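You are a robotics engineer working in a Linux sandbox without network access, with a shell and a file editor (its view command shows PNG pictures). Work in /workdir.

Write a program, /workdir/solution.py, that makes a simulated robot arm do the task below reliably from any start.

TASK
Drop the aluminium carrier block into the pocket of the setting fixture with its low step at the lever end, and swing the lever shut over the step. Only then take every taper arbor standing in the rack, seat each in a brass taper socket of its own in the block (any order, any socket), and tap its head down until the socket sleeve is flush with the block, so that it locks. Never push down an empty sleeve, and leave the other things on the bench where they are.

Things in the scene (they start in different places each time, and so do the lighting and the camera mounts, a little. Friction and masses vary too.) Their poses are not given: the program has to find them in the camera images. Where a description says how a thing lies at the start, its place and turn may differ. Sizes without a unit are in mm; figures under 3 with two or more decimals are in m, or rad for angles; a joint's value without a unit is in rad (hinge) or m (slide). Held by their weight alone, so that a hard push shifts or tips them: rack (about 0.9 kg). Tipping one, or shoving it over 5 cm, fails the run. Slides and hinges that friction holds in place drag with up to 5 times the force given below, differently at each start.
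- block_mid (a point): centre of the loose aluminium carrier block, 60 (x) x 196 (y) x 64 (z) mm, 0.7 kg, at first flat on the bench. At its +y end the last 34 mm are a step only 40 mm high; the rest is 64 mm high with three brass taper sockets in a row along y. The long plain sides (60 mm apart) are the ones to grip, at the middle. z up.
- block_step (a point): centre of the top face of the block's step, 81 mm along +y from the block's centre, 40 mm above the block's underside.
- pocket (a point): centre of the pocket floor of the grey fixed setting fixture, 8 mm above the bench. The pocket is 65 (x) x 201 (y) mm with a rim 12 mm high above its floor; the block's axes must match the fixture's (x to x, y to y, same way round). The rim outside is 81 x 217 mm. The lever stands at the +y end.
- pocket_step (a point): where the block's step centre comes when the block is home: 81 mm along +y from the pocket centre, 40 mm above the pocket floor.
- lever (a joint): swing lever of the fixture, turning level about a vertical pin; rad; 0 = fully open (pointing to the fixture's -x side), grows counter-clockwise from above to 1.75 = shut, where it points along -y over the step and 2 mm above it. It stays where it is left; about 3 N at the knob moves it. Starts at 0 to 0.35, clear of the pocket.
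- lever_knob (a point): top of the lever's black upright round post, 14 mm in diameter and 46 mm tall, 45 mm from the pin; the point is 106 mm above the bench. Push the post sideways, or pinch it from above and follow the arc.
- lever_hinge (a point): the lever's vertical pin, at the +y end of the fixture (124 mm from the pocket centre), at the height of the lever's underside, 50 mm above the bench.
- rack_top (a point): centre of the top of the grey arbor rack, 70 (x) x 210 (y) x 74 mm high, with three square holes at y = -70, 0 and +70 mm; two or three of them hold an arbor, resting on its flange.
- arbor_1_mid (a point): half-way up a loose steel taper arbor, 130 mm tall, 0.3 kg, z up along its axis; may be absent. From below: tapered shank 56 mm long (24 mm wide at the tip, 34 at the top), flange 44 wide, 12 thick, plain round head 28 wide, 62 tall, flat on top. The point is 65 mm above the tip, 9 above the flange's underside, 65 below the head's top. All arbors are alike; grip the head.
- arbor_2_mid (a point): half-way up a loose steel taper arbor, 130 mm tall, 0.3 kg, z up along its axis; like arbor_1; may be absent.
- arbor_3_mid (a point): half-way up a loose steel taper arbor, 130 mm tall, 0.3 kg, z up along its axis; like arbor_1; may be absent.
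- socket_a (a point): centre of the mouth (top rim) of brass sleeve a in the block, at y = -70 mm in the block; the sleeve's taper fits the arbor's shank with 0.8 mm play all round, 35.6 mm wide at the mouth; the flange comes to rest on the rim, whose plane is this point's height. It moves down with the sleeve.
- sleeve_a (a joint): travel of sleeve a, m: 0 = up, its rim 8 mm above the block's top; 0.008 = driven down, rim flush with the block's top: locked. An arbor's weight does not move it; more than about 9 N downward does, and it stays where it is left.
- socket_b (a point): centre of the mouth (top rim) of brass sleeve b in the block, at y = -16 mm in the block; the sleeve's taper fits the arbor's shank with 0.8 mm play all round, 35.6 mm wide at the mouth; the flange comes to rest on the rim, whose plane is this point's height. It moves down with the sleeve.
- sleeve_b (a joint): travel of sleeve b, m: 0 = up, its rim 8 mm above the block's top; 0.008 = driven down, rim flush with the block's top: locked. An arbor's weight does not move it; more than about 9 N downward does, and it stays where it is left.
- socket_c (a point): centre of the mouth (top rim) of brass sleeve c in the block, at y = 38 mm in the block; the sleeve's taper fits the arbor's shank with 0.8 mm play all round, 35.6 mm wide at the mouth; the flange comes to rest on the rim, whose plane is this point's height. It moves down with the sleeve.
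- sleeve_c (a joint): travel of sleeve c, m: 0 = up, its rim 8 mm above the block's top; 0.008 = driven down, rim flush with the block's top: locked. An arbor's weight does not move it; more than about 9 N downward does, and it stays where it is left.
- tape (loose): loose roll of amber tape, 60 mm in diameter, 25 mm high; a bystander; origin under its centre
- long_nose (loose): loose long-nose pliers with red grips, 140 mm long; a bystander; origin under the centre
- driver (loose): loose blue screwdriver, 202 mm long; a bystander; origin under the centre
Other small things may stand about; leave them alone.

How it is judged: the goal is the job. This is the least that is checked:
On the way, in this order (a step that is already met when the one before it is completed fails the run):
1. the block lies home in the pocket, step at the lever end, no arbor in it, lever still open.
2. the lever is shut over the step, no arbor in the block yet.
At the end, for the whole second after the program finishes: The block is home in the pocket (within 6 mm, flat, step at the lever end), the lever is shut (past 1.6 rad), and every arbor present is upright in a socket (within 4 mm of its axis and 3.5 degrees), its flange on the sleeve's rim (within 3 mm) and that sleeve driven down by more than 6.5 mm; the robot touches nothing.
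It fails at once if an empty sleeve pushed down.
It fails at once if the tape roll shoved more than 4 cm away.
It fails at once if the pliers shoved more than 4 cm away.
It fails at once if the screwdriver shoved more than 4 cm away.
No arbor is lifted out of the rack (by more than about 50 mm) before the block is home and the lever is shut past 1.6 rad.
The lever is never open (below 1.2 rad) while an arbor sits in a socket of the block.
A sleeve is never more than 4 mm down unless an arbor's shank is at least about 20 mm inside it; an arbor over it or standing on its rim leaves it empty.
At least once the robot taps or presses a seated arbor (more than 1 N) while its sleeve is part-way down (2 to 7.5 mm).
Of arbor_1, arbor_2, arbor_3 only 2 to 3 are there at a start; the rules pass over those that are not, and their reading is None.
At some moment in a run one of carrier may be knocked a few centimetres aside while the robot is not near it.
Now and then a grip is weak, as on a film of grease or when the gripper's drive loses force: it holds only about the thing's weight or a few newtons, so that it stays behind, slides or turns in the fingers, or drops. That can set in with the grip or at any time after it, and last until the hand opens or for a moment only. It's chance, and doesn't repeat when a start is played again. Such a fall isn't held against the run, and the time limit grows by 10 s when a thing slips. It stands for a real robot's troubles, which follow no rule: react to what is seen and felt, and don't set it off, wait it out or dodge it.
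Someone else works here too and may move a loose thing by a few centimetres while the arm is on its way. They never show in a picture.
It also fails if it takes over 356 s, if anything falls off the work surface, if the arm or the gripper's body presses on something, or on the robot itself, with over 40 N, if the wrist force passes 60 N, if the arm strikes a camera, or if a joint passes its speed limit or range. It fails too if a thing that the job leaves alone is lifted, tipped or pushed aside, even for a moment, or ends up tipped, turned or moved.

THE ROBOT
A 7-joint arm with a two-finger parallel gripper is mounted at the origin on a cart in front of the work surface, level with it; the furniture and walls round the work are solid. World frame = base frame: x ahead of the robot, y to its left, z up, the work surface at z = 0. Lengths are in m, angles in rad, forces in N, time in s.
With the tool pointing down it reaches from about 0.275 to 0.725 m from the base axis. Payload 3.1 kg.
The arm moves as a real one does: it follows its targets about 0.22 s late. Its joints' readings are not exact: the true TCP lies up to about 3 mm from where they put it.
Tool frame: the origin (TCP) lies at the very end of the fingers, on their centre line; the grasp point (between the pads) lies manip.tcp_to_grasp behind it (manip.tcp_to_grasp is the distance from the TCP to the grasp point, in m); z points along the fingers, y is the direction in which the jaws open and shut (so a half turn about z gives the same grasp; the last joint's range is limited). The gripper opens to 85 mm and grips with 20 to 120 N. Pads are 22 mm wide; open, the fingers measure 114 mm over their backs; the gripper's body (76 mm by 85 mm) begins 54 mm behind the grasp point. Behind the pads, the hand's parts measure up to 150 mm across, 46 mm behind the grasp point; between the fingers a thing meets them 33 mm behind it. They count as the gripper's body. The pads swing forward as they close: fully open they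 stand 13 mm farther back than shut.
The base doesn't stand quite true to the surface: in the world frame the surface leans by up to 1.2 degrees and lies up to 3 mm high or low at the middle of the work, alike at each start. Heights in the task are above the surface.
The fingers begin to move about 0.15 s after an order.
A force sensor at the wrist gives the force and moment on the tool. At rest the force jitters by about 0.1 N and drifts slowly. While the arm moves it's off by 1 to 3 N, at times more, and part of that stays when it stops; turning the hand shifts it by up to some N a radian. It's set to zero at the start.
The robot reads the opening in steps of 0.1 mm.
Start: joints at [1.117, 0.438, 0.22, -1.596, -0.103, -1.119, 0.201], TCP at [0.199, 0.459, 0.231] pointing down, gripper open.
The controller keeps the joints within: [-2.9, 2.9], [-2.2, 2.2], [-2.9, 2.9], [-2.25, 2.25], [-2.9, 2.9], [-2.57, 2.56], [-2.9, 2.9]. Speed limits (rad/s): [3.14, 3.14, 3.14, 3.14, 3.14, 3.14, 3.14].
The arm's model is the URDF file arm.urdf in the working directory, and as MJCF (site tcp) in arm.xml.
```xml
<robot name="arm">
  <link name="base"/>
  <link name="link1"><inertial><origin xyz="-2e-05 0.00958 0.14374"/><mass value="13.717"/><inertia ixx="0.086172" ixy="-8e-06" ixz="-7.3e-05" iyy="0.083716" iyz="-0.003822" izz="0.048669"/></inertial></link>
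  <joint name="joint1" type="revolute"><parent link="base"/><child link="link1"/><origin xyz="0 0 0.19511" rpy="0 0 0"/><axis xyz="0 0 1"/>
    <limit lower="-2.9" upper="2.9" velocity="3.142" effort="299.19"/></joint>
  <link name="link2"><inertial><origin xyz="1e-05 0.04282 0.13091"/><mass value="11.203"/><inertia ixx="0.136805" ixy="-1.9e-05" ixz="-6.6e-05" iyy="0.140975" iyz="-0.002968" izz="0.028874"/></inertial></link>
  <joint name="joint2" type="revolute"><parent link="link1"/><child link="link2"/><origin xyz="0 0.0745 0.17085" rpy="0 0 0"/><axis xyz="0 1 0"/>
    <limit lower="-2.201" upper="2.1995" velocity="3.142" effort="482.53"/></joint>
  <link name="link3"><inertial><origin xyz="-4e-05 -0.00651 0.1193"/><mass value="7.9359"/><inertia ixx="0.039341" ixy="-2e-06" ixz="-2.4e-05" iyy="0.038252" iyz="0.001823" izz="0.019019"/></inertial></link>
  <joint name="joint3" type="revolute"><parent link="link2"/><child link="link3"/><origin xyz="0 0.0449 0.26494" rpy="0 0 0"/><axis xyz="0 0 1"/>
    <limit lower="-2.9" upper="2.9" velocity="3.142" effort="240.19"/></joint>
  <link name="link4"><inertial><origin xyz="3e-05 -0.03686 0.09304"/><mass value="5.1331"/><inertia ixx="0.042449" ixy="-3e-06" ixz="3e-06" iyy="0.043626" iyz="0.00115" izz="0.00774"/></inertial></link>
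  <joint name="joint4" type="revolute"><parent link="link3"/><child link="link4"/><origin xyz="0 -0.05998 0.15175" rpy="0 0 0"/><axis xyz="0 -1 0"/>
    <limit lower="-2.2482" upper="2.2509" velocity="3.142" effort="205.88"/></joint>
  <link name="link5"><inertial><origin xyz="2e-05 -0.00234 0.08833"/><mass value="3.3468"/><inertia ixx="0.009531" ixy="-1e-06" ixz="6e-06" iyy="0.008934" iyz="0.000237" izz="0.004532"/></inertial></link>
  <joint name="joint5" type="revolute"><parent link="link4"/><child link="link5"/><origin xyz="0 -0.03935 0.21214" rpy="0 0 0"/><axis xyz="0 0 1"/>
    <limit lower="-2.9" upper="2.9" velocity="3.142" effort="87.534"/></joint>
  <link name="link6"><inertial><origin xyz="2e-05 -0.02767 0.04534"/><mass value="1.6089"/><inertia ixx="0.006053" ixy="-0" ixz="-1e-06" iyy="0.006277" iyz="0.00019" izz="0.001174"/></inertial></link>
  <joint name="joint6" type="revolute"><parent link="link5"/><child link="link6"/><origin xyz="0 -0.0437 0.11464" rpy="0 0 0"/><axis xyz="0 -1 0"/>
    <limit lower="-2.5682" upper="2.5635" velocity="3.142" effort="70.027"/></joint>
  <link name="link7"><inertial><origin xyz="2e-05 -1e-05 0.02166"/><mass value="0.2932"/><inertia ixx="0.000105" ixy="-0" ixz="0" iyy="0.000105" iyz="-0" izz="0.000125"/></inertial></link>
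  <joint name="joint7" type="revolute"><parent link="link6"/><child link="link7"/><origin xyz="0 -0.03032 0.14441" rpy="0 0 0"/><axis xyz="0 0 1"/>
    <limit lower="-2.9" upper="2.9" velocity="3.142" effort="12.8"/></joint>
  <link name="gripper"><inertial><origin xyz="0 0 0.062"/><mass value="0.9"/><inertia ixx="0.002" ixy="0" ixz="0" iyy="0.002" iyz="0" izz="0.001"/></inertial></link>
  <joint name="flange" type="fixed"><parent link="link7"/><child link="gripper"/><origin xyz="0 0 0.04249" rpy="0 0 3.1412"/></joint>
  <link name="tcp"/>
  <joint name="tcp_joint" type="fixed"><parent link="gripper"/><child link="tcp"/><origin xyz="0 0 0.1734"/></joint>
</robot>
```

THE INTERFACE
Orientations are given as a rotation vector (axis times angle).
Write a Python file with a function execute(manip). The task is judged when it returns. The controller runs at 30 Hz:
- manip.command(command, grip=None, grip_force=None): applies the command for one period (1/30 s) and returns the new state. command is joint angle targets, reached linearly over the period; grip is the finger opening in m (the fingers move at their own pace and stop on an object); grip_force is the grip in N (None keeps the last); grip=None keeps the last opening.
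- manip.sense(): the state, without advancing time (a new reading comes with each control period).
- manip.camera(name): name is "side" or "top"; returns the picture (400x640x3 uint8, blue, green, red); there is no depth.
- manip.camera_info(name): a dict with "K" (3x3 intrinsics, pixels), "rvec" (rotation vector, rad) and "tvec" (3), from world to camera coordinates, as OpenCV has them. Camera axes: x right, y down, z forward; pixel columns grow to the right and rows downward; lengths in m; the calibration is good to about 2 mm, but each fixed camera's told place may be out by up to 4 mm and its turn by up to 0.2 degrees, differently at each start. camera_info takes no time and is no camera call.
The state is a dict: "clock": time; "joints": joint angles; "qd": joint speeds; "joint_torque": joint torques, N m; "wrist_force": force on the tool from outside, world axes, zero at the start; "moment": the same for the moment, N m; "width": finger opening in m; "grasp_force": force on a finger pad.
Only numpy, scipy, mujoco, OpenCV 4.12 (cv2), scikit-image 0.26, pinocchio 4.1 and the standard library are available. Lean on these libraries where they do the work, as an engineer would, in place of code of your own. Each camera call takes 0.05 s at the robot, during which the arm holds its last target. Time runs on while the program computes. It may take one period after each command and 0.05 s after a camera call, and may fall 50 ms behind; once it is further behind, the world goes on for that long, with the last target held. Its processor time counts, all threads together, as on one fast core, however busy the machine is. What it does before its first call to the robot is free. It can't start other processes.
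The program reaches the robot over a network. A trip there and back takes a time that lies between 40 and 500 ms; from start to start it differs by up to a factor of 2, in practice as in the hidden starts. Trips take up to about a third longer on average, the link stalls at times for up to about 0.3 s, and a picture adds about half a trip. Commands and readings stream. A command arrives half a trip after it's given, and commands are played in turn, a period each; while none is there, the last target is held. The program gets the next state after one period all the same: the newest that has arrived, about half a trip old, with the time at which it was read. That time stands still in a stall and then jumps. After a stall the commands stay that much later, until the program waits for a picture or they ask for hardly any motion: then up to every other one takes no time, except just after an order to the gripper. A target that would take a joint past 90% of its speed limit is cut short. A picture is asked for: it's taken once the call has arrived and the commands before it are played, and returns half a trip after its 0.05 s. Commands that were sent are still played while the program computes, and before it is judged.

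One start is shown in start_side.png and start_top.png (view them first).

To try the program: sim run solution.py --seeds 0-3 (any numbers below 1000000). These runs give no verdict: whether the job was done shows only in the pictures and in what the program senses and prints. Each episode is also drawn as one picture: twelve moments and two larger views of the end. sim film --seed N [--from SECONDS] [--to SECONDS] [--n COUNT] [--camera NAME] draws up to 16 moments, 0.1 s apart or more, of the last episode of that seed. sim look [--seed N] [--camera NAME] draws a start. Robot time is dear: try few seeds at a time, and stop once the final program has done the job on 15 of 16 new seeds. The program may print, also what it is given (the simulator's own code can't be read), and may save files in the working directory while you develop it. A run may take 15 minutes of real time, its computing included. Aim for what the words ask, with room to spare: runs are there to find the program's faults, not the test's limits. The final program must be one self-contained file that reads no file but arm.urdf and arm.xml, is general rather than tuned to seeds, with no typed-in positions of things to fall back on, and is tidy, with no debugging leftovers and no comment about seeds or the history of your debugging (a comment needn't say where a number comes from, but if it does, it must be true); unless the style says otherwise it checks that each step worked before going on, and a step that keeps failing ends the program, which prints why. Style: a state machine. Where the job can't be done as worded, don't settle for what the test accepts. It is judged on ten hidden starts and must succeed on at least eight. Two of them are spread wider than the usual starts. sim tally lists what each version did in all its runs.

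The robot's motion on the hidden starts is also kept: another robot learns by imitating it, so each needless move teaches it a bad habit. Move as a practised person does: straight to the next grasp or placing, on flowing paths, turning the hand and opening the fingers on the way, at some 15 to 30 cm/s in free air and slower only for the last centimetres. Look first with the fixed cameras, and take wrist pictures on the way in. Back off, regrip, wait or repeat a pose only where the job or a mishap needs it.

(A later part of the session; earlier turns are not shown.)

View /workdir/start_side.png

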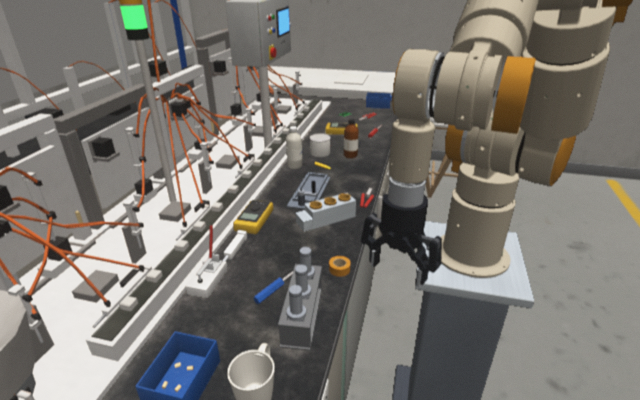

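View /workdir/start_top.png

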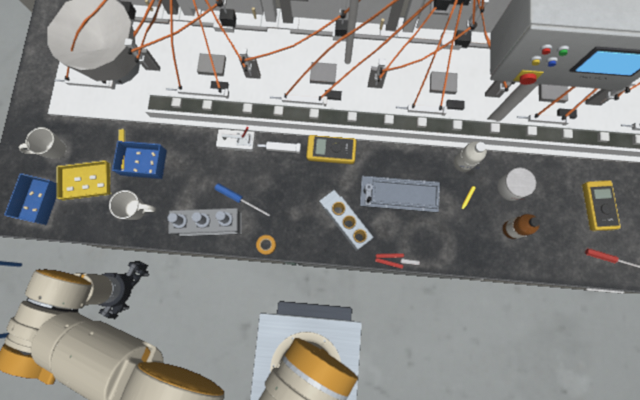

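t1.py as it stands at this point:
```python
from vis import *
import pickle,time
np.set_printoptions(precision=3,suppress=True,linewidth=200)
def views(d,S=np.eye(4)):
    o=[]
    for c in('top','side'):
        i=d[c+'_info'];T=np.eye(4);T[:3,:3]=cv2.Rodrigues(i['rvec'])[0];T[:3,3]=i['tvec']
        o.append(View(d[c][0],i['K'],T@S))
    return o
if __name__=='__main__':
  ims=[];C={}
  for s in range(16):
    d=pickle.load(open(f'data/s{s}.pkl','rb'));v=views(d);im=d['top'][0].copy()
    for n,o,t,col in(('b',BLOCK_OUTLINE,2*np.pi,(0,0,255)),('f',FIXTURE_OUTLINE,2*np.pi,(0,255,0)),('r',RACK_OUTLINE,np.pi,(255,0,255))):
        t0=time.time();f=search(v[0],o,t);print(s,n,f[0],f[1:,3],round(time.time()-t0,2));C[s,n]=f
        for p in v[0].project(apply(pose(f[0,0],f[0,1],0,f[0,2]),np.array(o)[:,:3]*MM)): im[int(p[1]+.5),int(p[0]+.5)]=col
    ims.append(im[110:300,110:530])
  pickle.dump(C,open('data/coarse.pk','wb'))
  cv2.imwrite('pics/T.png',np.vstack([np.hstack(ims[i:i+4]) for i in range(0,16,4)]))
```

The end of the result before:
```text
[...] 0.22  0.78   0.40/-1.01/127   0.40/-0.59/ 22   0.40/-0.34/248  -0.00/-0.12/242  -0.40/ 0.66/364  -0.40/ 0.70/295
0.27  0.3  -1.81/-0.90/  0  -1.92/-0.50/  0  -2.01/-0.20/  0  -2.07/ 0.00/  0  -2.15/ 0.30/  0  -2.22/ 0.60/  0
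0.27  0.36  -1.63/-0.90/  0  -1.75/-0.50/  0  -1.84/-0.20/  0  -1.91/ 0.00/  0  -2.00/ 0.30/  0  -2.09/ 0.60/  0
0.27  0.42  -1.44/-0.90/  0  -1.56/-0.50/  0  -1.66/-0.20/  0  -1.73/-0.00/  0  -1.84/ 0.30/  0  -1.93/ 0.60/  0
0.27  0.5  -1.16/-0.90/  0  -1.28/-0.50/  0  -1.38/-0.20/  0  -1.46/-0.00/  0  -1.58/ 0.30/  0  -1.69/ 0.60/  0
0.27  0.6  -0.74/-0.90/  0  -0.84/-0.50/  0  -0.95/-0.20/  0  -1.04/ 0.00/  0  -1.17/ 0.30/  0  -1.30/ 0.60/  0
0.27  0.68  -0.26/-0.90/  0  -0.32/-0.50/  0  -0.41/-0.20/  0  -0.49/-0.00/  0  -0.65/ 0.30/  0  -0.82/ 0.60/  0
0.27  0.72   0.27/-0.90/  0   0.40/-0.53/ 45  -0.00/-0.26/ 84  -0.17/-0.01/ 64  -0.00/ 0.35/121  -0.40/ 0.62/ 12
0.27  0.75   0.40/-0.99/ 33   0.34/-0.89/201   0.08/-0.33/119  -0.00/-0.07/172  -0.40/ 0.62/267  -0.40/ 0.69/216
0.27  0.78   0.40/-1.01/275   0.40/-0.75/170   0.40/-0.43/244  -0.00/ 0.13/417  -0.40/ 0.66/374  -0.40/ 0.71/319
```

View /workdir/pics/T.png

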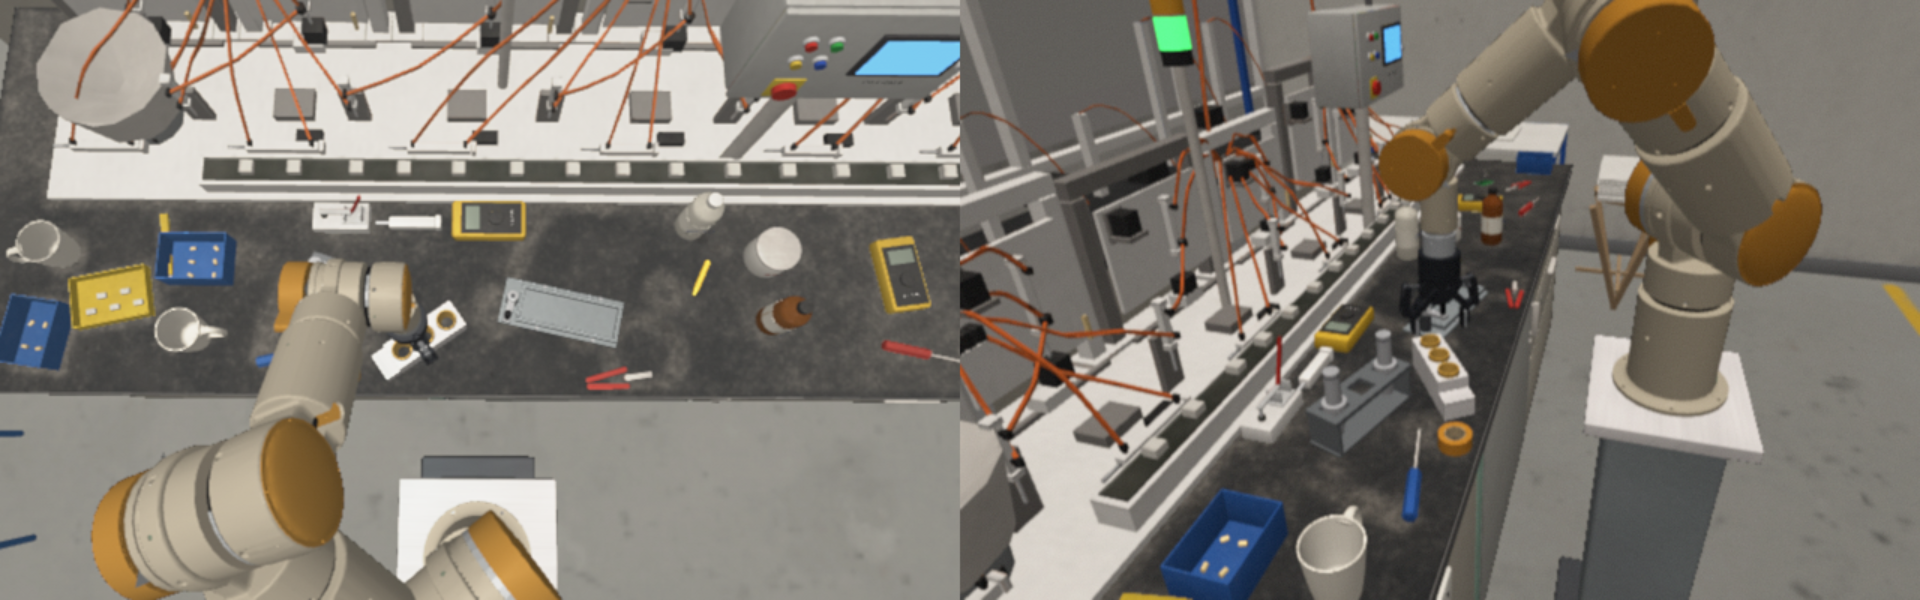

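```bash
cd /workdir; cat > p1.py <<'E'
"""Set the carrier block in the fixture, shut the lever, then seat and tap down every arbor.

Parts are found by fitting drawings of them to the pictures of the two fixed cameras. Whatever the hand holds is
measured again just above its target, so that the errors of the cameras and of the arm cancel. Job is the state
machine. Poses are in the bench frame: the world frame, leaned so that the bench top is z = 0.
"""
from collections import Counter, namedtuple

import cv2
import mujoco
import numpy as np
from scipy.optimize import least_squares
from scipy.spatial.transform import Rotation

MM = 1e-3
PERIOD = 1 / 30

# The parts.
SOCKET_Y = (-0.070, -0.016, 0.038)
SOCKET_RIM = 0.072
SLEEVE_TRAVEL = 0.008
BLOCK_WIDTH = 0.060
POCKET_FLOOR, POCKET_RIM = 0.008, 0.020
HINGE_Y, KNOB_ARM, KNOB_RADIUS, KNOB_TOP = 0.124, 0.045, 0.007, 0.106
LEVER_SHUT = 1.75
HOLE_Y = (-0.070, 0.0, 0.070)
RACK_TOP = 0.074
SHANK, HEAD_TOP, HEAD_WIDTH = 0.056, 0.074, 0.028  # an arbor's origin is the centre of its flange's underside

# Height of the fingertips: above the origin of the block and of an arbor, and above the bench at the lever.
BLOCK_GRIP, ARBOR_GRIP, KNOB_GRIP = 0.031, 0.034, 0.086
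WIDE_OPEN, ARBOR_OPEN, KNOB_OPEN = 0.085, 0.056, 0.040
GRIP_FORCE = 80

FAST, NEAR, CREEP = 0.26, 0.10, 0.006  # m/s
TURN_RATE = 1.5  # rad/s
GOOD_MATCH = 0.7
TRIES = 4


def pose(x=0.0, y=0.0, z=0.0, yaw=0.0, rx=0.0, ry=0.0):
    """Frame at (x, y, z), turned by yaw about z and then tilted about its own x and y."""
    T = np.eye(4)
    T[:3, :3] = cv2.Rodrigues(np.array([0.0, 0.0, yaw]))[0] @ cv2.Rodrigues(np.array([rx, ry, 0.0]))[0]
    T[:3, 3] = x, y, z
    return T


def apply(T, points):
    return np.asarray(points, float) @ T[:3, :3].T + T[:3, 3]


def relative(frame, T):
    return np.linalg.solve(frame, T)


def yaw_of(T):
    return np.arctan2(T[1, 0], T[0, 0])


def wrap(angle, turn=2 * np.pi):
    return (angle + turn / 2) % turn - turn / 2


def gap_between(A, B):
    return np.linalg.norm(A[:2, 3] - B[:2, 3])


# Calibration of the base against the bench top (height and lean), which is alike at each start.
BENCH = pose(0.5, 0, -0.003, 0, 0.0116, -0.010) @ pose(-0.5)


# ---------------------------------------------------------------- shapes

LABELS = {"backdrop": 0, "ignored": 1}


class Shape:
    """Faces of a stack of convex solids, given in mm. Faces with the same label are drawn in one colour.

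    Shapes are drawn from far to near; lead (m) brings a shape forward of what it stands on."""
    SIDES = 16

    def __init__(self, solids, lead=0.0):
        faces = [face for solid in solids for face in solid]
        self.lead = lead
        self.faces = MM * np.array([[*points, *[points[-1]] * (self.SIDES - len(points))] for points, _, _ in faces])
        self.normals = np.cross(self.faces[:, 1] - self.faces[:, 0], self.faces[:, 2] - self.faces[:, 1])
        self.feet = MM * np.array([foot for _, foot, _ in faces])
        self.labels = np.array([LABELS.setdefault(label, len(LABELS)) for _, _, label in faces])
        self.corners = np.unique(self.faces.reshape(-1, 3), axis=0)


def solid(name, low, high, z0, z1, shades):
    n = len(low)
    foot = (*low.mean(0), z0)
    low, high = np.c_[low, np.full(n, z0)], np.c_[high, np.full(n, z1)]
    faces = [(high, foot, name)]
    if z1 > z0:
        faces.append((low[::-1], foot, name + " under"))
        faces += [([low[i - 1], low[i], high[i], high[i - 1]], foot, f"{name} {i * shades // n}/{shades}")
                  for i in range(n)]
    return faces


def box(name, x0, x1, y0, y1, z0, z1):
    corners = np.array([(x0, y0), (x1, y0), (x1, y1), (x0, y1)], float)
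    return solid(name, corners, corners, z0, z1, 4)


def post(name, x, y, radius, z0, z1, top_radius=None):
    angles = np.arange(Shape.SIDES) * 2 * np.pi / Shape.SIDES
    ring = np.c_[np.cos(angles), np.sin(angles)]
    return solid(name, (x, y) + radius * ring, (x, y) + (top_radius or radius) * ring, z0, z1, 8)


BLOCK = Shape([box("step", -30, 30, 64, 98, 0, 40), box("block", -30, 30, 30, 64, 0, 64),
               box("block", -30, 30, -4, 30, 0, 64), box("block", -30, 30, -98, -4, 0, 64)]
              + [post("brass", 0, y / MM, 21, 64, 72) + post("bore", 0, y / MM, 17.8, 72, 72)
                 + post("ignored", 0, y / MM, 13, 72.1, 72.1) for y in SOCKET_Y])
FIXTURE = Shape([box("fixture", -50, 50, -112, 144, 0, 8),
                 box("fixture", -40.5, 40.5, -108.5, -100.5, 8, 20), box("fixture", -40.5, 40.5, 100.5, 108.5, 8, 20),
                 box("fixture", -40.5, -32.5, -100.5, 100.5, 8, 20), box("fixture", 32.5, 40.5, -100.5, 100.5, 8, 20)],
                lead=-0.2)
LEVER = Shape([post("pedestal", 0, 0, 12, 8, 50), box("lever", 0, 54, -8, 8, 50, 60), post("lever", 0, 0, 11, 50.1, 64),
               post("pin", 0, 0, 5, 65, 65), post("knob", 45, 0, 7, 60, 106)])
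RACK = Shape([box("rack", -35, 35, -105, 105, 0, 5), box("rack", -35, 35, -101, -95, 5, 65),
              box("rack", -35, 35, 95, 101, 5, 65), box("rack", -35, 35, -105, 105, 65, 74)]
             + [box("ignored", -18.5, 18.5, y / MM - 18.5, y / MM + 18.5, 74, 74) for y in HOLE_Y])
ARBOR_TOP = [post("steel", 0, 0, 22, 0, 12), post("steel", 0, 0, 14, 12, 74)]
SUNK_ARBOR = Shape(ARBOR_TOP, lead=0.065)
ARBOR = Shape(ARBOR_TOP + [post("steel", 0, 0, 12, -56, 0, 17)], lead=0.065)


def rectangle(x0, x1, y0, y1, z):
    """Edge points (x, y, z in mm, direction of the edge's normal)."""
    return ([(x, y, z, 0.0) for x in (x0, x1) for y in np.linspace(y0, y1, int((y1 - y0) / 17) + 2)[1:-1]]
            + [(x, y, z, np.pi / 2) for y in (y0, y1) for x in np.linspace(x0, x1, 7)[1:-1]])


def circle(x, y, radius, z):
    return [(x + radius * np.cos(a), y + radius * np.sin(a), z, a) for a in np.arange(8) * np.pi / 4]


BLOCK_OUTLINE = (rectangle(-30, 30, -98, 64, 64) + rectangle(-30, 30, 64, 98, 40)
                 + [point for y in SOCKET_Y for point in circle(0, y / MM, 21, 70)])
FIXTURE_OUTLINE = rectangle(-50, 50, -128, 128, 8)
PLATE_TO_POCKET = 0.016
RACK_OUTLINE = rectangle(-35, 35, -105, 105, 74) + [point for y in HOLE_Y for point in circle(0, y / MM, 14, 148)]


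# ---------------------------------------------------------------- vision

class View:
    """A camera (T: bench to camera coordinates), its picture, and the pixels that the robot doesn't hide."""
    SIZE = (400, 640)

    def __init__(self, K, T, robot_hulls):
        self.K, self.T, self.image = K, T, None
        self.clear = np.ones(self.SIZE, np.uint8)
        for points in robot_hulls:
            cv2.fillConvexPoly(self.clear, cv2.convexHull(np.rint(self.project(points)).astype(np.int32)), 0)

    def project(self, points):
        p = apply(self.T, points) @ self.K.T
        return p[..., :2] / p[..., 2:]

    def share_seen(self, points):
        u, v = np.clip(self.project(points).astype(int), 0, np.array(self.SIZE[::-1]) - 1).T
        return self.clear[v, u].mean()

    def bounds(self, parts):
        pixels = np.vstack([self.project(apply(T, shape.corners)) for shape, T in parts])
        return np.floor(pixels.min(0)).astype(int), np.ceil(pixels.max(0)).astype(int)


class Patch:
    """The piece of a picture round some parts, [(shape, pose)], to be compared with a drawing of them."""
    FINE = 5
    MARGIN = 7

    def __init__(self, view, parts, scenery):
        self.view = view
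        low, high = view.bounds(parts)
        size = np.array(view.SIZE[::-1])
        self.low = np.clip(low - self.MARGIN, 0, size - 8)
        high = np.clip(high + self.MARGIN, self.low + 8, size)
        self.size = tuple((high - self.low).tolist())
        window = np.s_[self.low[1]:high[1], self.low[0]:high[0]]
        self.image, self.clear = view.image[window], view.clear[window] > 0
        self.scenery = [self.layer(*part) for part in scenery for a, b in [view.bounds([part])]
                        if (a < high).all() and (b > self.low).all()]
        own = self.shrink(cv2.compare(self.draw(parts, scenery=False), 0, cv2.CMP_GT))
        self.distance = cv2.distanceTransform((own < 128).astype(np.uint8), cv2.DIST_L2, 3)

    def layer(self, shape, T):
        """Distance of a shape from the camera, and its visible faces from back to front."""
        eye = np.linalg.inv(self.view.T @ T)[:3, 3]
        seen = np.flatnonzero(np.einsum("ij,ij->i", eye - shape.faces[:, 0], shape.normals) > 0)
        away = eye - shape.feet[seen]
        seen = seen[np.lexsort((-np.linalg.norm(away, axis=1), -np.abs(away[:, 2])))]
        pixels = self.view.project(apply(T, shape.faces[seen].reshape(-1, 3)))
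        polygons = np.rint(((pixels - self.low + 0.5) * self.FINE - 0.5) * 16).astype(np.int32)
        return np.linalg.norm(eye) - shape.lead, polygons.reshape(-1, Shape.SIDES, 2), shape.labels[seen].tolist()

    def draw(self, parts, scenery=True):
        canvas = np.zeros((self.size[1] * self.FINE, self.size[0] * self.FINE), np.uint8)
        layers = [self.layer(*part) for part in parts] + (self.scenery if scenery else [])
        for _, polygons, labels in sorted(layers, key=lambda layer: -layer[0]):
            for polygon, label in zip(polygons, labels):
                cv2.fillConvexPoly(canvas, polygon, label, cv2.LINE_8, 4)
        return canvas

    def shrink(self, fine):
        small = cv2.resize(fine, self.size, interpolation=cv2.INTER_AREA)
        return cv2.GaussianBlur(small.astype(np.float32), (5, 5), 0.6)

    def paint(self, canvas):
        fine = self.palette.view(np.uint32).ravel().take(canvas).view(np.uint8).reshape(*canvas.shape, 4)
        small = self.shrink(fine)
        return small[..., :3] + small[..., 3:] / 255 * self.backdrop

    def explain(self, parts, slack):
        """Take the colours of the faces and the backdrop from the picture, and return the drawing in them.

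        slack is how many pixels the drawing may be out."""
        canvas = self.draw(parts)
        labels = np.flatnonzero(cv2.calcHist([canvas], [0], None, [256], [0, 256]).ravel()[2:]) + 2
        cover = np.dstack([self.shrink(cv2.compare(canvas, int(k), cv2.CMP_EQ)) for k in (0, 1, *labels)]) / 255
        bare = cv2.distanceTransform((cover[..., 0] > 0.5).astype(np.uint8), cv2.DIST_L2, 3) > slack
        known = np.dstack([self.image, np.ones_like(cover[..., 0])]) * np.float32(bare * self.clear + 1e-7)[..., None]
        spread = cv2.GaussianBlur(known, (0, 0), 1.5) + 0.01 * cv2.blur(known, (31, 31))
        self.backdrop = spread[..., :3] / spread[..., 3:]
        usable = (cover[..., 1] < 0.2) & self.clear & ~bare
        A, b = cover[usable][:, 2:], (self.image - cover[..., :1] * self.backdrop)[usable]
        weight = np.ones(len(b), np.float32)
        for _ in range(3):
            weighted = A.T * weight
            colours = np.linalg.solve(weighted @ A + 1e-3 * np.eye(len(labels)), weighted @ b + 0.1).clip(0, 255)
            weight = 1 / (1 + np.sum((b - A @ colours) ** 2, axis=1) / (12 * slack) ** 2)
        self.use = usable & (self.distance <= slack)
        self.weight = weight[self.use[usable]]
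        self.palette = np.zeros((256, 4), np.uint8)
        self.palette[0, 3] = 255
        self.palette[1, :3] = self.image[cover[..., 1] >= 0.5 * cover[..., 1].max()].mean(0)
        self.palette[labels, :3] = np.rint(colours)
        return self.paint(canvas)


def fit(views, build, start, steps, scenery=(), rounds=10):
    """Gauss-Newton fit of the parameters of build(parameters) -> [(shape, pose)] to the pictures.

    Each of steps changes its parameter by about a third of a pixel."""
    p, steps = np.array(start, float), np.array(steps)
    slack = 3.0
    for _ in range(rounds):
        parts = build(p)
        nudged = [(build(p + d), build(p - d)) for d in np.diag(steps)]
        H, g = 100 * np.eye(len(p)), np.zeros(len(p))
        for view in views:
            patch = Patch(view, parts, scenery)
            residual = (patch.image - patch.explain(parts, slack))[patch.use].ravel()
            J = np.array([(patch.paint(patch.draw(a)) - patch.paint(patch.draw(b)))[patch.use].ravel() / 2
                          for a, b in nudged])
            weighted = J * np.repeat(patch.weight, 3)
            H += weighted @ J.T
            g += weighted @ residual
        move = np.linalg.solve(H, g)
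        size = np.abs(move).max()
        p += steps * move * min(1.3, 4 / (size + 1e-9))
        if size < 0.15 and slack < 3:
            break
        if size < 0.7:
            slack = 2.0
    return p


def match(views, parts, scenery=()):
    """Correlation of the edges in a drawing of the parts with those in the pictures: near 1 if they are there."""
    pairs = []
    for view in views:
        patch = Patch(view, parts, scenery)
        drawing = patch.explain(parts, 2.0)
        use = patch.use & (patch.distance <= 1)
        pairs.append([np.r_[cv2.Sobel(image, -1, 1, 0)[use], cv2.Sobel(image, -1, 0, 1)[use]].ravel()
                      for image in (patch.image, drawing)])
    seen, drawn = np.tanh(np.hstack(pairs) / 150)
    return float(seen @ drawn / np.sqrt((seen @ seen + 3) * (drawn @ drawn + 3)))


def search(views, outline, centre, reach, yaws, count=1):
    """The best places (x, y, yaw) for an outline within reach (x, y) of centre, by the direction of the edges."""
    cell, bins = 0.004, 16
    outline = np.array(outline)
    pad = int(np.hypot(outline[:, 0], outline[:, 1]).max() * MM / cell) + 1
    nx, ny = (int(2 * r / cell) for r in reach)
    corner = np.subtract(centre, reach)
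    edges = {z: np.zeros((bins, nx + 2 * pad, ny + 2 * pad), np.float32) for z in set(outline[:, 2])}
    for view in views:
        blue = np.where(view.clear, np.log(view.image[..., 0] + 10), np.float32("nan"))
        for z, maps in edges.items():
            x0, y0 = corner - pad * cell
            H = view.K @ view.T[:3] @ np.array([[0, cell, x0], [cell, 0, y0], [0, 0, z * MM], [0, 0, 1]])
            flat = cv2.warpPerspective(blue, H, maps.shape[:0:-1], flags=cv2.WARP_INVERSE_MAP | cv2.INTER_LINEAR)
            size, angle = cv2.cartToPolar(*(np.nan_to_num(cv2.Scharr(flat, -1, 1 - k, k)) / 32 for k in (1, 0)))
            size = size ** 2 / (size ** 2 + 0.06 ** 2)
            for b in range(bins):
                agreement = np.cos(angle - b * np.pi / bins) ** 2
                maps[b] += size * (agreement * agreement * agreement - 0.3)
    best = np.full((nx, ny), -1e3, np.float32)
    best_yaw = np.zeros_like(best)
    for yaw in np.arange(*yaws, np.radians(3)):
        cells = np.rint(apply(pose(yaw=yaw), outline[:, :3])[:, :2] * MM / cell).astype(int) + pad
        directions = np.rint((outline[:, 3] + yaw) * bins / np.pi).astype(int) % bins
        score = np.zeros_like(best)
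        for (i, j), z, b in zip(cells.tolist(), outline[:, 2].tolist(), directions.tolist()):
            score += edges[z][b, i:i + nx, j:j + ny]
        best_yaw[score > best] = yaw
        np.maximum(best, score, out=best)
    places = []
    for _ in range(count):
        j, i = cv2.minMaxLoc(best)[3]
        places.append((corner[0] + i * cell, corner[1] + j * cell, float(best_yaw[i, j])))
        cv2.circle(best, (j, i), 6, -1e3, -1)
    return places


STEPS = {"x": MM, "y": MM, "z": MM, "yaw": 0.012, "rx": 0.015, "ry": 0.02}


def refine(views, build, T, free=("x", "y", "yaw"), scenery=(), rounds=10):
    """Fit the pose T of build(T) -> [(shape, pose)] along its free axes; returns the pose and its match."""
    def moved(p):
        return T @ pose(**dict(zip(free, p)))

    steps = [STEPS[axis] for axis in free]
    found = moved(fit(views, lambda p: build(moved(p)), np.zeros(len(free)), steps, scenery, rounds))
    return found, match(views, build(found), scenery)


def best_of(results):
    return max(results, key=lambda result: result[-1])


def alone(shape):
    return lambda T: [(shape, T)]


class Cameras:
    def __init__(self, manip, arm):
        self.manip, self.arm = manip, arm
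        self.K, self.T = {}, {}
        for name in ("top", "side"):
            info = manip.camera_info(name)
            T = pose(*np.ravel(info["tvec"]))
            T[:3, :3] = cv2.Rodrigues(np.array(info["rvec"], float))[0]
            self.K[name], self.T[name] = np.array(info["K"], float), T @ BENCH

    def preview(self, name, joints=None):
        """What the robot would hide, without taking a picture."""
        return View(self.K[name], self.T[name], self.arm.hulls(self.arm.q if joints is None else joints))

    def take(self, name):
        view = self.preview(name)
        view.image = self.manip.camera(name).astype(np.float32)
        return view

    def top_sees(self, parts, share):
        return self.preview("top").share_seen(np.vstack([apply(T, shape.corners) for shape, T in parts])) > share

    def best_for(self, parts):
        return "top" if self.top_sees(parts, 0.8) else "side"

    def take_all(self, parts):
        """Pictures from each camera that has a useful sight of the parts."""
        return [self.take(name) for name in (("top", "side") if self.top_sees(parts, 0.3) else ("side",))]

    def align(self, views, sightings):
        """Correct both cameras, within their tolerances, until they agree on where the parts are.

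        sightings: [(height of the part's features, {camera: pose})]. Returns the agreed poses."""
        def unpack(p):
            cameras = {name: pose(*d[:3] * 2.3 * MM, *d[3:] * np.radians(0.1)) @ self.T[name]
                       for name, d in zip(views, p[:12].reshape(2, 6))}
            poses = [seen["top"] @ pose(d[0] * MM, d[1] * MM, 0, d[2] * 0.01)
                     for (_, seen), d in zip(sightings, p[12:].reshape(-1, 3))]
            return cameras, poses

        def residuals(p):
            cameras, poses = unpack(p)
            errors = [p[:12]]
            for (height, seen), agreed in zip(sightings, poses):
                ends = [(0, -0.06, height), (0, 0.06, height)]
                for name, T in seen.items():
                    view = views[name]
                    corrected = relative(view.T, cameras[name]) @ agreed
                    errors.append((view.project(apply(corrected, ends)) - view.project(apply(T, ends))).ravel() / 0.2)
            return np.concatenate(errors)

        self.T, poses = unpack(least_squares(residuals, np.zeros(12 + 3 * len(sightings)), loss="soft_l1",
                                             f_scale=2, ftol=1e-3).x)
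        for name, view in views.items():
            view.T = self.T[name]
        return poses


class Scene:
    """What is known of the parts."""
    WORK_CENTRE, WORK_REACH = (0.5, 0.0), (0.24, 0.56)  # the strip of bench within the arm's reach

    def __init__(self):
        self.block = self.fixture = self.rack = None
        self.lever = 0.0
        self.holes = []  # holes of the rack that hold an arbor
        self.sleeves = {}  # socket that holds an arbor: how far its sleeve is down

    @property
    def home(self):
        return self.fixture @ pose(z=POCKET_FLOOR)

    def lever_pose(self, angle, fixture=None):
        """Frame at the foot of the pin, with x along the lever."""
        return (self.fixture if fixture is None else fixture) @ pose(0, HINGE_Y, 0, angle - LEVER_SHUT - np.pi / 2)

    def in_hole(self, hole, rack=None):
        return (self.rack if rack is None else rack) @ pose(0, HOLE_Y[hole], RACK_TOP)

    def in_socket(self, socket):
        return self.block @ pose(0, SOCKET_Y[socket], SOCKET_RIM - self.sleeves.get(socket, 0))

    def fixture_parts(self, T):
        return [(FIXTURE, T), (LEVER, self.lever_pose(self.lever, T))]

    def rack_parts(self, T):
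        return [(RACK, T)] + [(SUNK_ARBOR, self.in_hole(hole, T)) for hole in self.holes]

    def block_parts(self, T):
        return [(BLOCK, T)] + [(SUNK_ARBOR, T @ relative(self.block, self.in_socket(s))) for s in self.sleeves]

    def parts(self, without=None):
        groups = {"fixture": self.fixture_parts(self.fixture), "rack": self.rack_parts(self.rack),
                  "block": self.block_parts(self.block)}
        return [part for name, group in groups.items() if name != without for part in group]

    def obstacles(self, without=None):
        """Upright cylinders (x, y, radius, top) that cover the tall parts."""
        lever = self.lever_pose(self.lever)
        found = [(lever, 0.012, 0.066), (lever @ pose(KNOB_ARM), 0.010, KNOB_TOP)]
        found += [(self.in_hole(hole), 0.050, RACK_TOP) for hole in range(3)]
        arbors = [self.in_hole(hole) for hole in self.holes] + [self.in_socket(socket) for socket in self.sleeves]
        found += [(T, HEAD_WIDTH / 2, T[2, 3] + HEAD_TOP) for T in arbors]
        if without != "block":
            found += [(self.block @ pose(y=y), 0.040, self.block[2, 3] + SOCKET_RIM) for y in (-0.07, -0.02, 0.03, 0.07)]
        return np.array([(*T[:2, 3], radius, top) for T, radius, top in found])

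    def block_is_home(self):
        off = relative(self.home, self.block)
        return np.abs(off[:3, 3]).max() < 0.0055 and abs(yaw_of(off)) < 0.05 and off[2, 2] > np.cos(0.03)

    def survey(self, cameras):
        """Find all the parts, with the arm out of the way; returns the name of one that wasn't found, if any."""
        views = {name: cameras.take(name) for name in ("top", "side")}
        top, side = [views["top"]], [views["side"]]

        def places(outline, turn):
            for x, y, yaw in search(top, outline, self.WORK_CENTRE, self.WORK_REACH, (0, turn), count=4):
                yield pose(x, y, 0, yaw)

        def first_good(results):
            return next((T for T, score in results if score > GOOD_MATCH), None)

        self.lever, self.holes = 0.17, [0, 1, 2]
        self.block = first_good(refine(top, alone(BLOCK), T) for T in places(BLOCK_OUTLINE, 2 * np.pi))
        self.rack = first_good(refine(top, self.rack_parts, T) for T in places(RACK_OUTLINE, np.pi))
        self.fixture = first_good(refine(top, self.fixture_parts, self.lever_end(top, T))
                                  for T in places(FIXTURE_OUTLINE, np.pi))
        for name in ("block", "rack", "fixture"):
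            if getattr(self, name) is None:
                return name
        self.find_lever(top, [self.lever])
        scores = [self.arbor_match(top, self.in_hole(hole)) for hole in range(3)]
        self.holes = [hole for hole in range(3) if scores[hole] > GOOD_MATCH or scores[hole] > min(scores)]
        sightings = []
        for name, build, height in (("block", self.block_parts, 0.055), ("fixture", self.fixture_parts, 0.02),
                                    ("rack", self.rack_parts, 0.1)):
            seen = {"top": refine(top, build, getattr(self, name), scenery=self.parts(name))[0]}
            T, score = refine(side, build, seen["top"], scenery=self.parts(name), rounds=14)
            if score > GOOD_MATCH:
                seen["side"] = T
            sightings.append((height, seen))
        self.block, self.fixture, self.rack = cameras.align(views, sightings)
        return None

    def lever_end(self, views, plate):
        """The fixture's pose from that of its base plate, which looks the same either way round."""
        ways = [refine(views, self.fixture_parts, plate @ pose(yaw=yaw) @ pose(y=-PLATE_TO_POCKET), rounds=2)[0]
                for yaw in (0, np.pi)]
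        return max(ways, key=lambda T: match(views, self.fixture_parts(T)[1:], [(FIXTURE, T)]))

    def find_lever(self, views, guesses):
        def build(p):
            return [(LEVER, self.lever_pose(p[0]))]

        scenery = [part for part in self.parts() if part[0] is not LEVER]
        guess = max(guesses, key=lambda angle: match(views, build([angle]), scenery))
        self.lever = fit(views, build, [guess], [0.03], scenery)[0]

    def others(self, arbor):
        """All parts but an arbor standing at the given pose."""
        return [(shape, T) for shape, T in self.parts() if shape is not SUNK_ARBOR or gap_between(T, arbor) > 0.02]

    def arbor_match(self, views, T):
        return refine(views, alone(SUNK_ARBOR), T, ("x", "y"), self.others(T), rounds=2)[1]

    def track(self, name, views):
        """Check that the block or the rack is where it was, or find it nearby; returns whether it was seen."""
        build, outline = {"block": (self.block_parts, BLOCK_OUTLINE), "rack": (self.rack_parts, RACK_OUTLINE)}[name]
        old, scenery = getattr(self, name), self.parts(name)
        T, score = refine(views, build, old, scenery=scenery, rounds=3)
        if score > GOOD_MATCH and gap_between(T, old) < 0.002 and abs(yaw_of(relative(old, T))) < 0.02:
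            return True
        places = search(views, outline, old[:2, 3], (0.09, 0.09), yaw_of(old) + np.array([-0.8, 0.8]), count=2)
        T, score = best_of(refine(views, build, guess, scenery=scenery)
                           for guess in [T] + [pose(x, y, 0, yaw) for x, y, yaw in places])
        if score > GOOD_MATCH:
            setattr(self, name, T)
        return score > GOOD_MATCH


E
cat > p2.py <<'E'
# ---------------------------------------------------------------- arm

# A point of the hand's path is (x, y, z, yaw, tilt, joint 3). The hand's frame has its origin at the TCP, x along
# the jaws' travel and z up the fingers; tilt turns it about x. grip is the opening to take along that leg.
Leg = namedtuple("Leg", "point speed grip", defaults=(FAST, None))
TOOL_TO_HAND = np.array([[0, 1, 0, 0], [1, 0, 0, 0], [0, 0, -1, 0], [0, 0, 0, 1.0]])

# Cylinders that cover the links: (link, axis, from, to, radius).
LINK_COVERS = ((2, 1, -0.12, 0.17, 0.10), (3, 2, -0.22, 0.12, 0.085), (4, 1, -0.12, 0.15, 0.08),
               (5, 2, -0.20, 0.10, 0.058), (6, 1, -0.075, 0.10, 0.052), (7, 2, -0.14, 0.145, 0.042))


class Arm:
    BLEND = np.hanning(15)[1:-1] / np.hanning(15).sum()

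    def __init__(self, manip):
        self.model = mujoco.MjModel.from_xml_path("arm.xml")
        self.data = mujoco.MjData(self.model)
        self.manip = manip
        self.state = manip.sense()
        self.q = np.array(self.state["joints"], float)
        T = self.hand(self.q)
        self.at = np.array([*T[:3, 3], yaw_of(T), 0.0, self.q[2]])

    @property
    def force(self):
        return np.array(self.state["wrist_force"])

    @property
    def width(self):
        return self.state["width"]

    @property
    def position(self):
        return self.hand(self.state["joints"])[:3, 3]

    def hand(self, q):
        self.data.qpos[:] = q
        mujoco.mj_kinematics(self.model, self.data)
        T = np.eye(4)
        T[:3, :3], T[:3, 3] = self.data.site_xmat[0].reshape(3, 3), self.data.site_xpos[0]
        return relative(BENCH, T) @ TOOL_TO_HAND

    def hulls(self, q):
        """Point sets whose convex hulls cover the robot."""
        hand = self.hand(q)
        angles = np.arange(12) * np.pi / 6
        hulls = []
        for link, axis, start, end, radius in LINK_COVERS:
            points = np.roll([(h, radius * np.cos(a), radius * np.sin(a)) for h in (start, end) for a in angles], axis, 1)
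            hulls.append(apply(np.linalg.inv(BENCH), points @ self.data.xmat[link].reshape(3, 3).T + self.data.xpos[link]))
        half = self.width / 2
        for side in (-1, 1):
            pad = [(x, y, z) for x in (half - 0.001, half + 0.018) for y in (-0.016, 0.016) for z in (-0.002, 0.045)]
            links = [(x, y, z) for y in (-0.023, 0.023)
                     for x, z in ((half - 0.003, 0.045), (half + 0.036, 0.055), (0.07, 0.11), (0, 0.075))]
            hulls += [apply(hand, np.multiply(points, (side, 1, 1))) for points in (pad, links)]
        return hulls

    def solve(self, point, q, rounds=3):
        """Joint angles near q for a point of the path, by damped least squares."""
        goal = pose(*point[:5])
        J = np.zeros((7, 7))
        J[6, 2] = 0.05
        for _ in range(rounds):
            T = self.hand(q)
            mujoco.mj_comPos(self.model, self.data)
            mujoco.mj_jacSite(self.model, self.data, J[:3], J[3:6], 0)
            turn = Rotation.from_matrix(goal[:3, :3] @ T[:3, :3].T).as_rotvec()
            error = np.r_[BENCH[:3, :3] @ (goal[:3, 3] - T[:3, 3]), BENCH[:3, :3] @ turn, J[6, 2] * (point[5] - q[2])]
            damping = np.full(7, 5e-5)
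            damping[3] += 0.1 * max(0.0, q[3] + 0.3) ** 2  # a nearly straight elbow moves reluctantly
            step = np.linalg.solve(J.T @ J + np.diag(damping), J.T @ error)
            q = q + step * min(1.0, 0.2 / (np.abs(step).max() + 1e-12))
        return q

    def can_reach(self, points):
        q = self.q
        for before, after in zip([self.at] + points, points):
            for point in np.linspace(before, after, 9)[1:]:
                q = self.solve(point, q, 5)
            if (np.abs(q) > self.model.jnt_range[:, 1] - 0.1).any() or np.linalg.norm(self.hand(q)[:3, 3] - after[:3]) > 0.002:
                return False
        return True

    def point(self, T, yaw_near=None):
        """The point of the path for a pose of the hand. Joint 3 swings the elbow over for a longer reach."""
        yaw_near = self.at[3] if yaw_near is None else yaw_near
        swing = np.interp(np.hypot(*T[:2, 3]), (0.62, 0.68, 0.72, 0.75), (-0.3, 0.2, 0.65, 1.15))
        if np.linalg.norm(T[:2, 3] - self.at[:2]) < 0.15:
            swing = np.clip(self.at[5], swing - 0.3, swing + 0.9)
        return np.array([*T[:3, 3], yaw_near + wrap(yaw_of(T) - yaw_near), np.arctan2(T[2, 1], T[2, 2]), swing])

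    def send(self, point, grip=None):
        step = self.solve(point, self.q) - self.q
        self.q = self.q + step * min(1.0, 2.5 * PERIOD / (np.abs(step).max() + 1e-12))
        self.at = np.array(point)
        self.state = self.manip.command(self.q, grip, None if grip is None else GRIP_FORCE)

    def move(self, legs, stop=lambda: False):
        """Follow the legs in one motion with rounded corners; returns False if stop() cut it short."""
        points, times = [self.at], [0.0]
        for leg in legs:
            d = leg.point - points[-1]
            times.append(times[-1] + max(np.linalg.norm(d[:3]) / leg.speed, np.abs(d[3:]).max() / TURN_RATE, 1e-4))
            points.append(leg.point)
        n = len(self.BLEND)
        ticks = np.arange(2 - n, times[-1] / PERIOD + n) * PERIOD
        path = np.transpose([np.convolve(np.interp(ticks, times, c), self.BLEND, "valid") for c in np.transpose(points)])
        orders = {int(t / PERIOD + n // 2) if t else 0: leg.grip for t, leg in zip(times, legs) if leg.grip is not None}
        for i, point in enumerate(path):
            self.send(point, orders.get(i))
            if stop():
                for ahead in np.cumsum(np.linspace(0.8, 0.2, 4)):  # brake along the path
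                    self.send([np.interp(i + ahead, np.arange(len(path)), c) for c in path.T])
                return False
        return True

    def wait(self, done, seconds, grip=None):
        """Hold still until done(), for that long at most; returns whether it came true."""
        for i in range(int(seconds / PERIOD)):
            self.send(self.at, None if i else grip)
            if done():
                return True
        return False

    def settle(self, within):
        self.wait(lambda: np.linalg.norm(self.position - self.at[:3]) < within, 0.8)

    def creep_down(self, floor, speed, stop):
        """Lower the hand until stop() or floor, pausing while the readings stall; returns whether stop() came true."""
        clocks = [-2.0, -1.0]
        while self.at[2] > floor + 1e-6:
            stalled = self.state["clock"] == clocks[-2]
            clocks.append(self.state["clock"])
            self.send(raised(self.at, 0 if stalled else max(-speed * PERIOD, floor - self.at[2])))
            if stop():
                return True
        return False

    def close_on(self, width):
        """Close the fingers; returns whether they hold a thing of that width."""
        widths = []

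        def shut():
            widths.append((self.state["clock"], self.width))
            before = [w for clock, w in widths if clock < self.state["clock"] - 0.08]
            return bool(before) and abs(before[-1] - self.width) < 0.0005 and self.width < widths[0][1] - 0.003

        self.wait(shut, 1.5, grip=0.0)
        return abs(self.width - width) < 0.005

    def let_go(self, opening):
        free = min(self.width + 0.006, opening - 0.002)
        self.wait(lambda: self.width > free, 1.0, grip=opening)


def raised(point, height):
    return point + (0, 0, height, 0, 0, 0)


def at_height(point, z):
    return raised(point, z - point[2])


def route(start, goal, load, obstacles, grip=None):
    """Legs straight from start to goal as seen from above, arching over the obstacles.

    load: discs (x, y, radius, depth below the TCP) in the hand's frame that cover what must pass."""
    points = np.linspace(start, goal, 25)
    for point in points:
        for x, y, radius, depth in load:
            centre = apply(pose(*point[:4]), (x, y, 0))[:2]
            near = np.linalg.norm(obstacles[:, :2] - centre, axis=1) < obstacles[:, 2] + radius + 0.018
            point[2] = max([point[2], *(obstacles[near, 3] + depth + 0.02)])
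    legs, i = [Leg(points[0])], 0
    while i < len(points) - 1:
        slopes = (points[i + 1:, 2] - points[i, 2]) / np.arange(1, len(points) - i)
        i += 1 + np.flatnonzero(slopes > slopes.max() - 1e-9)[-1]
        legs.append(Leg(points[i], FAST, grip if len(legs) == 1 else None))
    return legs + [Leg(goal)]


E
cat > t5.py <<'E'
import pickle,time,sys
from multiprocessing import Pool
exec(open('p1.py').read()+open('p2.py').read())
cv2.setNumThreads(1)
np.set_printoptions(precision=2,suppress=True,linewidth=200)
class M:
    def __init__(s,d): s.d=d
    def sense(s): return s.d['s']
    def camera(s,n): return s.d[n][0]
    def camera_info(s,n): return s.d[n+'_info']
m0=match;SC=[]
def match(*a,**k):
    r=m0(*a,**k);SC.append(r);return r
def one(s):
    SC.clear();m=M(pickle.load(open(f'data/s{s}.pkl','rb')));a=Arm(m);c=Cameras(m,a);sc=Scene();t=time.time();r=sc.survey(c);t=time.time()-t
    o=f'{s} {r} {t:.1f} {sc.holes} {sc.lever:.2f} fy {yaw_of(sc.fixture):.2f} {np.array(SC)}'
    v=c.take('side')
    for n in('block','fixture','rack'):
        T=getattr(sc,n);o+=str(1e3*(refine([v],getattr(sc,n+'_parts'),T,scenery=sc.parts(n))[0]-T)[:2,3].round(4))
    return o
print(*Pool(4).map(one,range(int(sys.argv[1]),int(sys.argv[2]))),sep='\n')
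E
OMP_NUM_THREADS=1 python t5.py 0 16
```

```text
0 None 1.5 [0, 2] 0.16 fy -0.22 [0.98 0.84 0.81 0.94 0.68 0.92 0.94 0.92 0.98 0.23 0.98 0.98 0.96 0.94 0.92 0.96 0.95][-0.2  0.1][-0.   0.3][-0.4  0.5]
1 None 1.2 [0, 1, 2] 0.17 fy 0.20 [0.98 0.98 0.93 0.77 0.94 0.52 0.93 0.94 0.97 0.97 0.97 0.98 0.97 0.93 0.95 0.98 0.88][ 0.1 -0.1][ 0.1 -0.3][ 0.1 -0.4]
2 None 1.4 [0, 1, 2] 0.29 fy -0.18 [0.98 0.95 0.81 0.91 0.7  0.8  0.91 0.8  0.97 0.96 0.97 0.98 0.95 0.92 0.94 0.95 0.89][0.  0.1][0.3 1.2][-0.2  0.2]
3 None 1.6 [0, 1, 2] 0.24 fy 0.04 [0.98 0.97 0.91 0.73 0.9  0.52 0.91 0.9  0.97 0.96 0.97 0.98 0.97 0.92 0.96 0.97 0.92][ 0.2 -0.5][0.1 0. ][-0.  -1.3]
4 None 1.2 [1, 2] 0.18 fy -0.18 [0.99 0.87 0.79 0.94 0.58 0.91 0.94 0.92 0.32 0.96 0.96 0.99 0.95 0.94 0.97 0.93 0.93][0.1 0.1][ 0.3 -0.2][-0.  -0.2]
5 None 1.2 [0, 1, 2] 0.08 fy -0.10 [0.99 0.96 0.69 0.86 0.48 0.81 0.87 0.86 0.95 0.94 0.96 0.99 0.96 0.9  0.87 0.96 0.94][0.1 0.3][-0.1  0.1][0.1 0.2]
6 None 1.2 [0, 1, 2] 0.28 fy -0.06 [0.99 0.96 0.76 0.9  0.5  0.75 0.9  0.75 0.97 0.97 0.96 0.99 0.97 0.94 0.95 0.96 0.95][ 0. -0.][-0.3 -0.2][ 0.2 -0.1]
7 None 1.5 [0, 1, 2] 0.26 fy -0.12 [0.98 0.96 0.75 0.91 0.56 0.89 0.91 0.9  0.94 0.95 0.95 0.98 0.97 0.92 0.96 0.96 0.92][-0.1  0.2][0.1 0.2][-0.1  0.4]
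8 None 2.0 [0, 1] 0.05 fy 0.13 [0.99 0.86 0.86 0.72 0.74 0.45 0.87 0.77 0.97 0.97 0.5  0.99 0.97 0.92 0.93 0.96 0.96][ 0.1 -0.5][-0.1 -0.1][ 0.1 -0. ]
9 None 1.3 [0, 1, 2] 0.07 fy 0.12 [0.98 0.96 0.9  0.73 0.85 0.24 0.9  0.85 0.96 0.96 0.96 0.98 0.97 0.93 0.94 0.96 0.94][-0.1  0.5][-0.3  0.4][-0.1  1.4]
10 None 1.1 [1, 2] 0.16 fy -0.15 [0.99 0.87 0.78 0.93 0.66 0.93 0.92 0.93 0.55 0.97 0.97 0.99 0.97 0.93 0.94 0.97 0.96][-0.   0.5][ 0.2 -0.2][-0.1  0.1]
11 None 1.9 [0, 1, 2] 0.28 fy -0.19 [0.98 0.97 0.8  0.92 0.53 0.74 0.92 0.77 0.98 0.98 0.98 0.98 0.93 0.95 0.74 0.97 0.92][0.5 0.2][ 1.5 -1.4][0.1 0.1]
12 None 1.6 [0, 1, 2] 0.21 fy -0.14 [0.99 0.95 0.76 0.93 0.64 0.95 0.93 0.95 0.96 0.97 0.97 0.99 0.96 0.93 0.97 0.95 0.95][ 0. -0.][ 0.1 -0.1][ 0.5 -0.5]
13 None 1.6 [0, 1, 2] 0.28 fy -0.11 [0.99 0.97 0.69 0.82 0.58 0.75 0.89 0.87 0.96 0.97 0.97 0.99 0.97 0.91 0.89 0.97 0.93][-0.  0.][-0.1 -0.2][-0.1 -0.1]
14 None 1.2 [0, 2] 0.22 fy 0.16 [0.97 0.87 0.9  0.74 0.92 0.59 0.9  0.92 0.97 0.31 0.97 0.97 0.97 0.91 0.93 0.96 0.95][0.1 0.1][ 0.2 -0.2][-0.2  0.5]
15 None 1.2 [0, 1, 2] 0.02 fy -0.20 [0.99 0.96 0.75 0.9  0.55 0.76 0.9  0.76 0.96 0.96 0.96 0.99 0.94 0.93 0.95 0.96 0.96][-0.1  0.3][-0.2  0.4][-0.1  0.1]
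```

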